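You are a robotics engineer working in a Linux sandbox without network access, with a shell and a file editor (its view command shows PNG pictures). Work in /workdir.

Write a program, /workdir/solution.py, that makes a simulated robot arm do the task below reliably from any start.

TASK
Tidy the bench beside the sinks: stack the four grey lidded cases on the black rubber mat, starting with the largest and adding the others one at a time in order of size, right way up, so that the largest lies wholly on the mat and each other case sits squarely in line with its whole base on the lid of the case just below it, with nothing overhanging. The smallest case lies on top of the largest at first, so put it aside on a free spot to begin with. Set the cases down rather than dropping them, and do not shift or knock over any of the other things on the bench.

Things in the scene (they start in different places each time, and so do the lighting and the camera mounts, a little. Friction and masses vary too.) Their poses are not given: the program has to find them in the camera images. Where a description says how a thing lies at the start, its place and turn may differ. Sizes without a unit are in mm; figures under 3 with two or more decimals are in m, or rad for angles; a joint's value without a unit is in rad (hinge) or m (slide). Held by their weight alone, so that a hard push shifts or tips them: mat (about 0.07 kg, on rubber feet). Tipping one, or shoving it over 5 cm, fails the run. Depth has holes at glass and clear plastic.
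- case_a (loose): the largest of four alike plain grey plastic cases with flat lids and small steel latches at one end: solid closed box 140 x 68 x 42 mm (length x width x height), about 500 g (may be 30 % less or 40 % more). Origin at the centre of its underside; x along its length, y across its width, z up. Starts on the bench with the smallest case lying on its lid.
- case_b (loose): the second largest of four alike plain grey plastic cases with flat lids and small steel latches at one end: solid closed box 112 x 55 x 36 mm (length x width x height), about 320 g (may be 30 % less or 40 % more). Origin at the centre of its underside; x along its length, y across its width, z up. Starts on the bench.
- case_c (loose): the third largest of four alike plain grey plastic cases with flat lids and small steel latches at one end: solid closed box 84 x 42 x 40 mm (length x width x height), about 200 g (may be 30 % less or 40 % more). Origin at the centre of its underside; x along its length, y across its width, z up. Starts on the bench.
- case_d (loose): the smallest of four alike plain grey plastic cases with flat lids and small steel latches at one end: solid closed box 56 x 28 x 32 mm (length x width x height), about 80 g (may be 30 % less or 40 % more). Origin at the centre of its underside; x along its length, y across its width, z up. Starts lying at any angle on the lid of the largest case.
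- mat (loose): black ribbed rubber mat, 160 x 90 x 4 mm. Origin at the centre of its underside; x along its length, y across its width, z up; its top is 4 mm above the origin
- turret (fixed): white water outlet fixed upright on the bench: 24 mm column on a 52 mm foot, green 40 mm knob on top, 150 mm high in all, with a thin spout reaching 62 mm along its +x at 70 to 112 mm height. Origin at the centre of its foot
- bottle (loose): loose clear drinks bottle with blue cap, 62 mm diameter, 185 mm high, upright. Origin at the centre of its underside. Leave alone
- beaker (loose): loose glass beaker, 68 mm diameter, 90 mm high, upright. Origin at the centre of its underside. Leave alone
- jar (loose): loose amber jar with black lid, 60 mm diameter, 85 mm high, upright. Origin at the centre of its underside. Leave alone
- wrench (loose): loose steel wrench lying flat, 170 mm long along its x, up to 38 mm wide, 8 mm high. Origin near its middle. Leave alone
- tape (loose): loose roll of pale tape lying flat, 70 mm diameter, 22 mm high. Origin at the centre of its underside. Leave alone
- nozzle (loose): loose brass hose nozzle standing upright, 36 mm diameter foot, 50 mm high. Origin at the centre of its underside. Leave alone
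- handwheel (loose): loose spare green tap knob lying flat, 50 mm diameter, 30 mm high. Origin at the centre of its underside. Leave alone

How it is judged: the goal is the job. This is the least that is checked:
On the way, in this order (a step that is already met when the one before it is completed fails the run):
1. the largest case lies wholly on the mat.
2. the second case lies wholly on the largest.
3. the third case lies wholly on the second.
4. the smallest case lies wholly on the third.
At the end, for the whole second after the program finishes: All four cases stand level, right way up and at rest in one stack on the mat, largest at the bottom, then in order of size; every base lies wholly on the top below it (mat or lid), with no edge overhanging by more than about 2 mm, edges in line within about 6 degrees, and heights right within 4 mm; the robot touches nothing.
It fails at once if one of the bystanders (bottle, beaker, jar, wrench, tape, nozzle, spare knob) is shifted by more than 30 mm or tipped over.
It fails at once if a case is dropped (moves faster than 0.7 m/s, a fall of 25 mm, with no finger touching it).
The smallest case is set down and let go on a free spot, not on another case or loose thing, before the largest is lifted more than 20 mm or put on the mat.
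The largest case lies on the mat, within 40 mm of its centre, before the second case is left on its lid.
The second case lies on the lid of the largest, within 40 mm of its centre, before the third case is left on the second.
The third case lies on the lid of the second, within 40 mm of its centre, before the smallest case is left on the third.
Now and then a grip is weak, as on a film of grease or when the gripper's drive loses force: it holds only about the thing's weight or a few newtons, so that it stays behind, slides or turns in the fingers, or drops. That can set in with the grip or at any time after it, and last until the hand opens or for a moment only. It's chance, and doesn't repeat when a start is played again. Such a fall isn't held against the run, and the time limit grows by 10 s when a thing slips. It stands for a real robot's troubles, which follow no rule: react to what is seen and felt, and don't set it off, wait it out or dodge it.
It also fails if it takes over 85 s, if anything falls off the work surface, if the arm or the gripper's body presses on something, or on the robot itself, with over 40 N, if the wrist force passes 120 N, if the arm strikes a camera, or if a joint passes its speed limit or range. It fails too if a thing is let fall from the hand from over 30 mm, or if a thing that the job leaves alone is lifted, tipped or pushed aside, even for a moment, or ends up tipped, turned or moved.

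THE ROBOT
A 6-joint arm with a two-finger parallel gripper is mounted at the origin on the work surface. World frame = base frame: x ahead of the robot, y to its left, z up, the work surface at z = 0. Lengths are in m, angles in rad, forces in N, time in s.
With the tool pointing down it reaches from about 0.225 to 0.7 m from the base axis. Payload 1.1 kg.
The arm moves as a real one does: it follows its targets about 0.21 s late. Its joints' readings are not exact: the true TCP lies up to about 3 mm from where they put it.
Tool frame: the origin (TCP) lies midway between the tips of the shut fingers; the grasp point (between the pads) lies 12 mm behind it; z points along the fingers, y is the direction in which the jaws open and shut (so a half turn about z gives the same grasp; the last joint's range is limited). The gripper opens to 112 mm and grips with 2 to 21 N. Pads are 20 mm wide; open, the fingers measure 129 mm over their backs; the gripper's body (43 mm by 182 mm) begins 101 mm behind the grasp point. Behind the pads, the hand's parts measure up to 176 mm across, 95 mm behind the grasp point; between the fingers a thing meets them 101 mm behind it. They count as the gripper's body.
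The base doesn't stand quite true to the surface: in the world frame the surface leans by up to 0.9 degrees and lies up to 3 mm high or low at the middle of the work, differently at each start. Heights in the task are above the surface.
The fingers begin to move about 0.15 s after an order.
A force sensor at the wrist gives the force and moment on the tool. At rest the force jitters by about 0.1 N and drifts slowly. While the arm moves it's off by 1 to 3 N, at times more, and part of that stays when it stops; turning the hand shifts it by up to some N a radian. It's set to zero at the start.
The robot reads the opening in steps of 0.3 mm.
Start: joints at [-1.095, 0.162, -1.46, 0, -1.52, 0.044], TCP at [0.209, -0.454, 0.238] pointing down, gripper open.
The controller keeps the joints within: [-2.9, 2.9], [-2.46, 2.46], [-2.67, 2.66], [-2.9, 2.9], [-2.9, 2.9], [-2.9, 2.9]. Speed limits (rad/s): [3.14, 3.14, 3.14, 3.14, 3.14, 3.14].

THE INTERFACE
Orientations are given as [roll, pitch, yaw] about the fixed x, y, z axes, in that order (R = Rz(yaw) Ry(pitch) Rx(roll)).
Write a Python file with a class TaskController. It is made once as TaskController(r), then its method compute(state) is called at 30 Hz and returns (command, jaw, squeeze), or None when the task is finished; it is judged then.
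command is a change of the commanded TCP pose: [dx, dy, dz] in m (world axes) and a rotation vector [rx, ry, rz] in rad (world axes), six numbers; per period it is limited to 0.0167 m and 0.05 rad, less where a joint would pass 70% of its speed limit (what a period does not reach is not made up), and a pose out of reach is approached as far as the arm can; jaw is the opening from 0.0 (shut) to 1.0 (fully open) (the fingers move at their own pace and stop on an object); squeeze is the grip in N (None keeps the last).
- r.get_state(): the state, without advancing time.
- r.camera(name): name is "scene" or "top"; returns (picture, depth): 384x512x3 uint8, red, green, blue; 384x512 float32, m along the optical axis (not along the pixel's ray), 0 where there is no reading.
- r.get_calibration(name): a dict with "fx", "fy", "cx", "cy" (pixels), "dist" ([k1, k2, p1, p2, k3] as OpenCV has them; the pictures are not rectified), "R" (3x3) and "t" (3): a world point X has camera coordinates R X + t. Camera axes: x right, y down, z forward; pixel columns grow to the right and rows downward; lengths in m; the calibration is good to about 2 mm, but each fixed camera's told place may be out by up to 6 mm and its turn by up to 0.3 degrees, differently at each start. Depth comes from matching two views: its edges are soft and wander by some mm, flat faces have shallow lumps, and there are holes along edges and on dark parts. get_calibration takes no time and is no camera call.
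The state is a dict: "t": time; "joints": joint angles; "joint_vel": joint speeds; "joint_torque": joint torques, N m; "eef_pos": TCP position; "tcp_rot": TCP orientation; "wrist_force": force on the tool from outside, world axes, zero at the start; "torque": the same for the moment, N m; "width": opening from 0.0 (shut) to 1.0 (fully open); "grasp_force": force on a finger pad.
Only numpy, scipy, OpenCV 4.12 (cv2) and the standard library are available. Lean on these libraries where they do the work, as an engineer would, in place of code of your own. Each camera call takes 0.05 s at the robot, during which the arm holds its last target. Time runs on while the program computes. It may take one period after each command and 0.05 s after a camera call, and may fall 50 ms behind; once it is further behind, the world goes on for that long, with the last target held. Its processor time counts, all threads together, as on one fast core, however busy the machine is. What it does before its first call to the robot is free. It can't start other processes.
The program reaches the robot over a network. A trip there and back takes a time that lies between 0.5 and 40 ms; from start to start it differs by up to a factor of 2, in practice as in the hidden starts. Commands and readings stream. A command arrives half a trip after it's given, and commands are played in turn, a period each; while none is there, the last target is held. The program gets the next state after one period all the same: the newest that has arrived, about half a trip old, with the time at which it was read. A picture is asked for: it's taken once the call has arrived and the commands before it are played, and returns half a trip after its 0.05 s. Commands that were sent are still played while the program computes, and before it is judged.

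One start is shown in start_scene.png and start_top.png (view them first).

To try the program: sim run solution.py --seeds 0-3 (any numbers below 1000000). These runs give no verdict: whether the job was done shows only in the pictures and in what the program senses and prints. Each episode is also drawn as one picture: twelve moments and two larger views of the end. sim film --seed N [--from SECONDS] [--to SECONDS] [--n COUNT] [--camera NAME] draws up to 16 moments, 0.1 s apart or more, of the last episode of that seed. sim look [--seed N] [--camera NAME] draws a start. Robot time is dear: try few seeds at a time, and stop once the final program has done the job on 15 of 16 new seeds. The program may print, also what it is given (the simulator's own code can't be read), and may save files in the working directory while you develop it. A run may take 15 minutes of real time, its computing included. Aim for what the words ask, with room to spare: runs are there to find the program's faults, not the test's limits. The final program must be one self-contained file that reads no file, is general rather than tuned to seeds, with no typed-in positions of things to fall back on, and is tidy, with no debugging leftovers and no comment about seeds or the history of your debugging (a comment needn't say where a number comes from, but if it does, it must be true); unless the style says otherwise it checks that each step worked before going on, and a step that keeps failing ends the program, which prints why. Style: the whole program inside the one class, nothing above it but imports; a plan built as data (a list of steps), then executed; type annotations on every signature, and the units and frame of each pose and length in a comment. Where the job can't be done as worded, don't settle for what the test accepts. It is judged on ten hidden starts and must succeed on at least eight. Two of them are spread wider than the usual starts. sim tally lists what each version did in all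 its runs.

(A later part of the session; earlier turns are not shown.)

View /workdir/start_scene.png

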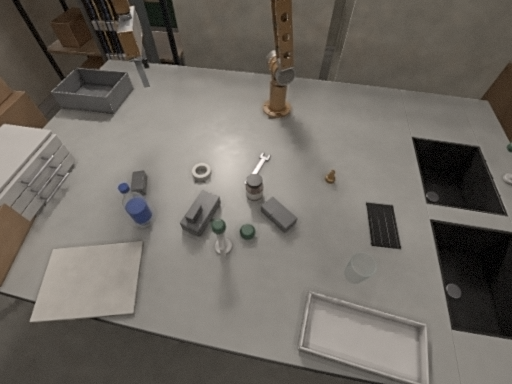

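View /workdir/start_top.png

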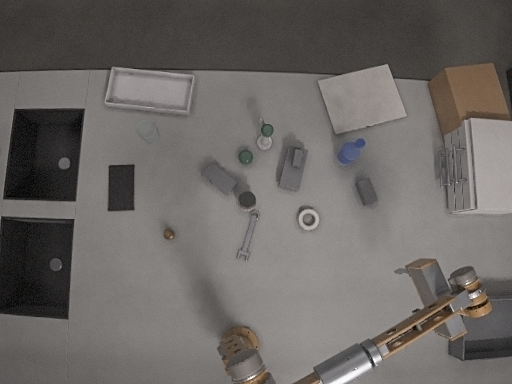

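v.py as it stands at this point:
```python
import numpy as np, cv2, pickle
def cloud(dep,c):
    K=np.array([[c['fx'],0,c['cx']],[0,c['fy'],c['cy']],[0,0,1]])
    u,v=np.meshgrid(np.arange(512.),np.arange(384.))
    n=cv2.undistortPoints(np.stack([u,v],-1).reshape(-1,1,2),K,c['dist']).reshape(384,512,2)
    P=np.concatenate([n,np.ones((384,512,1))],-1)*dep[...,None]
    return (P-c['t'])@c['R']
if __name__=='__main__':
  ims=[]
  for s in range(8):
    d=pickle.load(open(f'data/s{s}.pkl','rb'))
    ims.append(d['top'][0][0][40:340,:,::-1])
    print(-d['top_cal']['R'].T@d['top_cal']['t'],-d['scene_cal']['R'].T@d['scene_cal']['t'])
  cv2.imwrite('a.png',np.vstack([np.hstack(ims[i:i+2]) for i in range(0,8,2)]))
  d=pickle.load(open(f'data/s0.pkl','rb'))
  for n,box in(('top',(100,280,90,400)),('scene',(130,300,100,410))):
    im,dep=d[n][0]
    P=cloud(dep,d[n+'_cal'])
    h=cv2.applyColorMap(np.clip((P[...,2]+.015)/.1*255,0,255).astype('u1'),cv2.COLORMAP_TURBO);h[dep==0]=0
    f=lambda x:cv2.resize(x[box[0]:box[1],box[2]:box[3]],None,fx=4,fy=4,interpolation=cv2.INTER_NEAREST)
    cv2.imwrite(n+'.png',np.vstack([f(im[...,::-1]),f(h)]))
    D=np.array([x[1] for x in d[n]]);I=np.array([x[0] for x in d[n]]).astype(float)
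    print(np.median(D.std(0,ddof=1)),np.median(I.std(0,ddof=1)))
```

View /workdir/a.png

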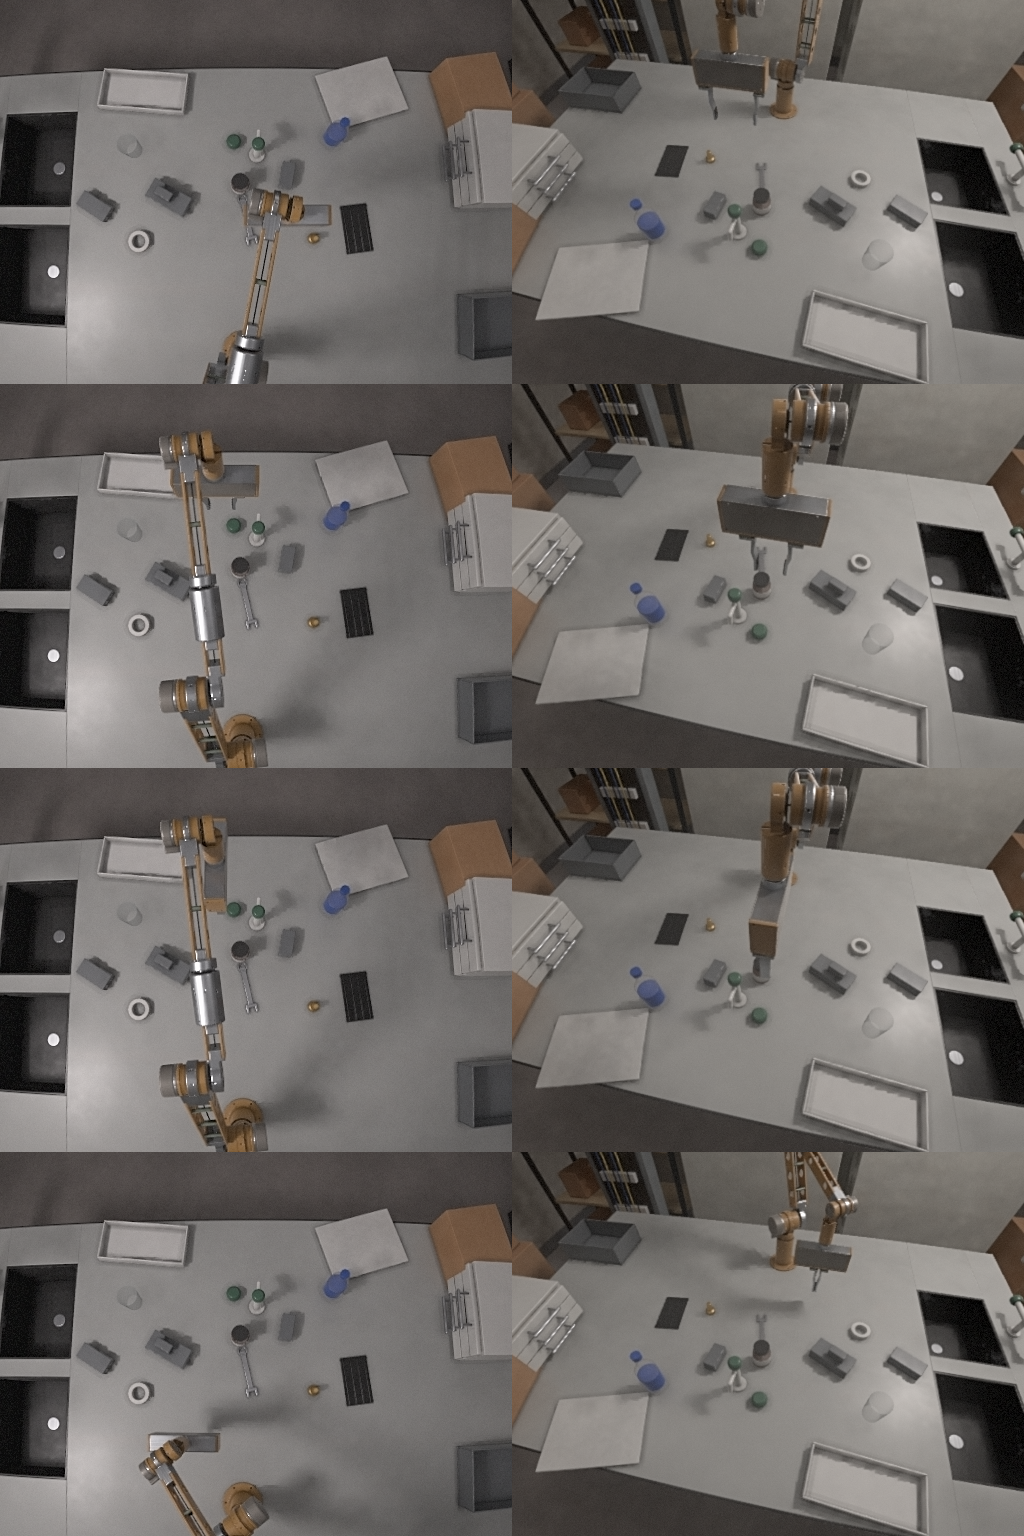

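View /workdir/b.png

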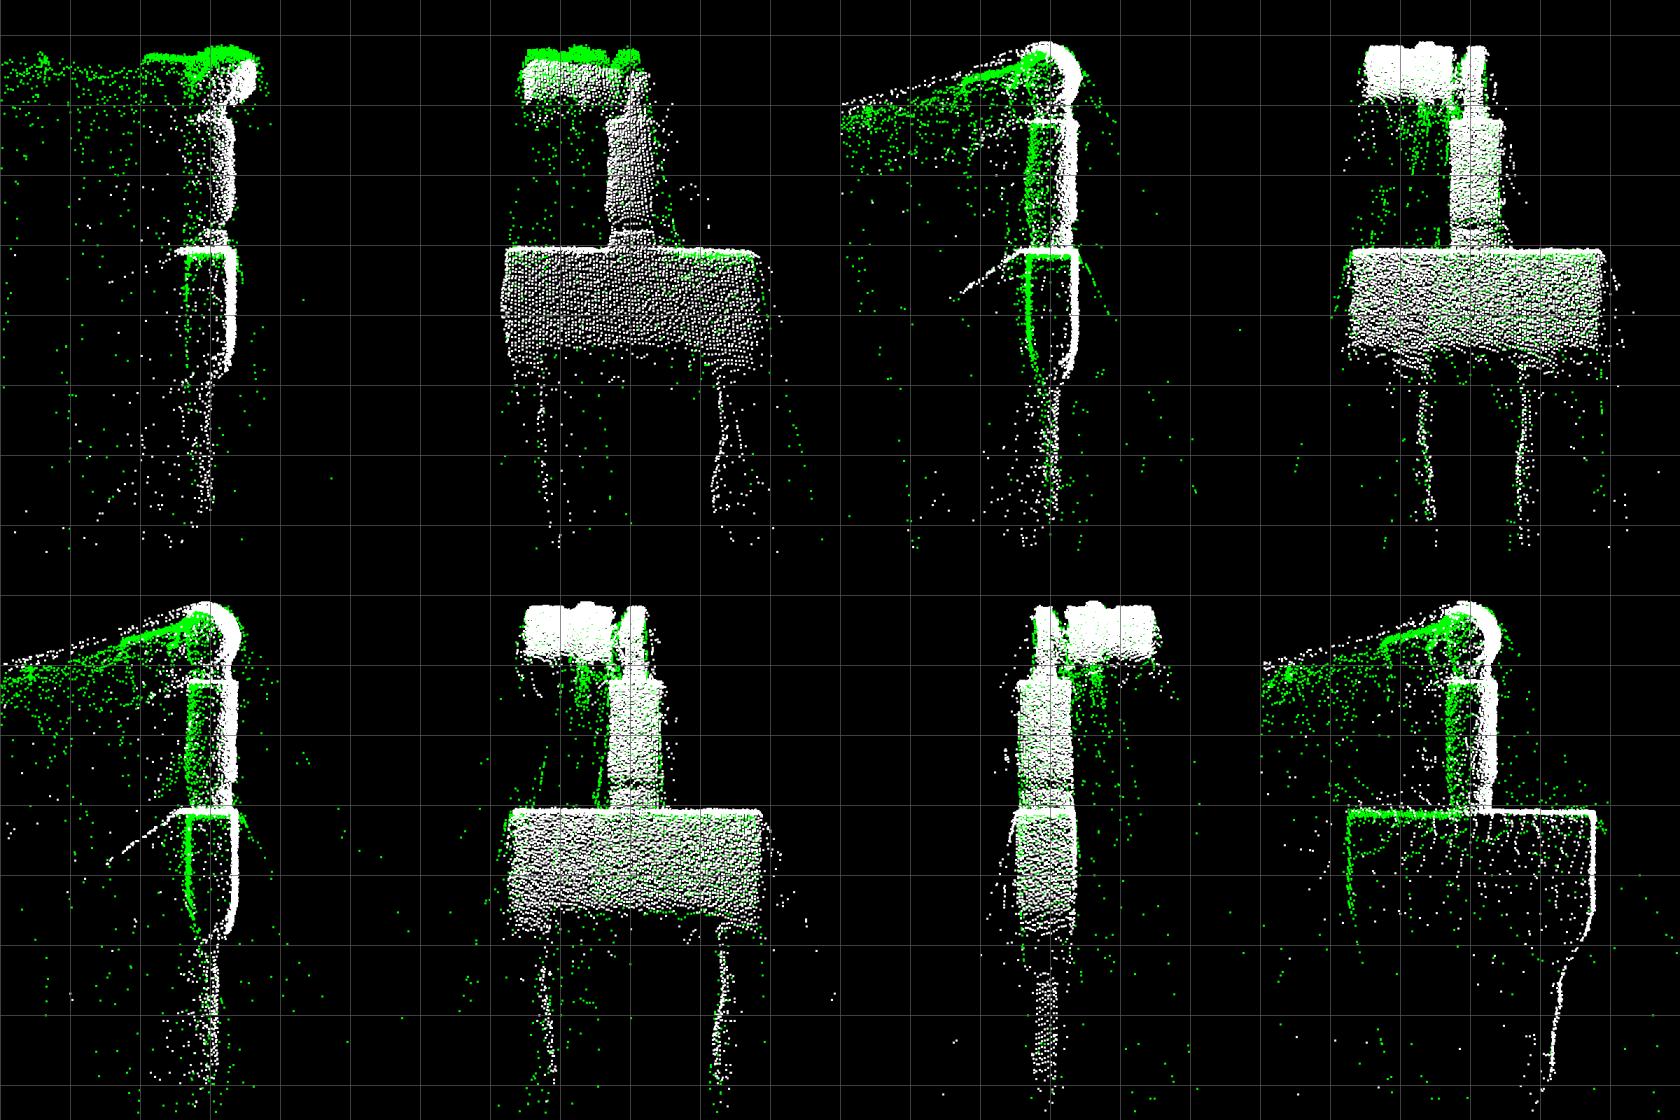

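```bash
cd /workdir; cat > p3.py <<'E'
import numpy as np,pickle,cv2
from v import cloud
from scipy.optimize import least_squares
from scipy.spatial.transform import Rotation as Ro
np.set_printoptions(precision=4,suppress=True,linewidth=200)
log,pics,cal=pickle.load(open('probe.pkl','rb'))
q=np.array([l[0]['joints'] for l in log]);p=np.array([l[0]['eef_pos'] for l in log]);Z=Ro.from_euler('xyz',[l[0]['tcp_rot'] for l in log]).as_matrix()[:,:,2]
def f(x):
    a=-q[:,1];b=a-q[:,2]*x[5]
    r=x[1]*np.sin(a)+x[2]*np.sin(b)+x[4]; z=x[0]+x[1]*np.cos(a)+x[2]*np.cos(b)
    return (np.c_[r*np.cos(q[:,0]),r*np.sin(q[:,0]),z]+x[3]*Z-p).ravel()
for sg in(1,-1):
  q[:,1]*=sg
  r=least_squares(f,[.2,.4,.4,.32,0,1]);print(sg,r.x,r.fun.std())
print(q[::60])
rows=[];zo=[]
for s in range(8):
    d=pickle.load(open(f'data/s{s}.pkl','rb'));row=[]
    for n in('top','scene'):
        D=np.array([x[1] for x in d[n]]);dep=D.sum(0)/np.maximum((D>0).sum(0),1)
        P=cloud(dep,d[n+'_cal']);m=(dep>0)&(P[...,0]>.1)&(P[...,0]<.7)&(abs(P[...,1])<.55);A=np.dstack([P[...,0]-.45,P[...,1],np.ones_like(dep)]);c=np.zeros(3)
        for t in(.025,.01,.005,.004):
            k=m&(abs(P[...,2]-A@c)<t);c=np.linalg.lstsq(A[k],P[k][:,2])[0]
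        h=P[...,2]-A@c;print(s,n,c,h[k].std())
        row.append(cv2.applyColorMap(np.clip(128+h*16000,0,255).astype('u1'),cv2.COLORMAP_TURBO))
        if s==7:
            b=(np.s_[100:210,125:235] if n=='top' else np.s_[170:280,260:370])
            zo.append(np.hstack([np.clip(np.mean([x[0] for x in d[n]],0)*1.6,0,255).astype('u1')[b][...,::-1]]+[cv2.applyColorMap(np.clip(30+(cloud(x,d[n+'_cal'])[...,2]-A@c)*2500,0,255).astype('u1'),cv2.COLORMAP_TURBO)[b] for x in D[:3]]))
    rows.append(np.hstack(row))
cv2.imwrite('a.png',np.vstack(rows[1:4]));cv2.imwrite('b.png',cv2.resize(np.vstack(zo),None,fx=4,fy=4,interpolation=0))
E
python3 p3.py
```

View /workdir/a.png

View /workdir/b.png

```text
1 [ 1.0782 -0.5065  0.1034  0.4455  0.3565  0.7468] 0.03789594999130755
-1 [ 0.2434  0.3946  0.4523  0.3776 -0.0145  0.9873] 0.010962564660334873
[[-1.0927 -0.1647 -1.46    0.0029 -1.5183  0.0439]
 [-0.1942  0.0797 -1.6797 -0.0022 -1.5391 -0.1901]
 [ 0.0601 -0.4059 -1.037  -0.0033 -1.6934  0.0663]
 [ 0.1118 -0.624  -0.6972 -0.0031 -1.8192  0.1134]
 [ 0.1104 -0.624  -0.6972 -0.     -1.8172 -1.0899]
 [ 0.1198 -0.598  -0.7409 -0.0103 -1.8013 -1.4411]
 [ 0.8508 -0.3754 -1.2451 -0.2688 -1.8178 -0.7434]
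 [ 0.7802  0.2374 -1.8301 -0.1506 -1.5214  0.2241]
 [ 0.8701  0.6171 -2.1128 -0.2311 -1.4539  0.8771]
 [ 0.6888  0.3651 -2.3557 -0.0034 -1.1514  0.6925]
 [ 0.6892  0.3072 -2.403  -0.0034 -1.0465  0.6931]
 [ 0.6904  0.2556 -2.4292 -0.0051 -0.9709  0.6906]]
0 top [-0.0013  0.0094  0.0039] 0.0015170839515222852
0 scene [-0.005   0.0116  0.0045] 0.001236221851067791
1 top [-0.0152  0.0026 -0.0004] 0.001549942900407694
1 scene [-0.0122  0.0005 -0.0017] 0.0012140823718700617
2 top [0.0044 0.0107 0.0023] 0.0015703432000557804
2 scene [ 0.0007  0.0147 -0.004 ] 0.0012390256033960793
3 top [ 0.0142  0.001  -0.0029] 0.001570488317964127
3 scene [ 0.0161  0.0028 -0.0066] 0.0012948617718066767
4 top [-0.01   -0.0007 -0.0024] 0.001564946134923657
4 scene [-0.0127 -0.0032  0.0081] 0.0012971032286748316
5 top [-0.0015  0.0136 -0.0059] 0.0015434726090456108
5 scene [-0.0026  0.01    0.001 ] 0.0012842356972986532
6 top [-0.0107  0.0003  0.0009] 0.0015516666640416957
6 scene [-0.0085  0.0046  0.0026] 0.0012540367890541146
7 top [0.0108 0.0115 0.0014] 0.0015116067251701687
7 scene [0.0039 0.0131 0.0018] 0.0012164685814017827
```

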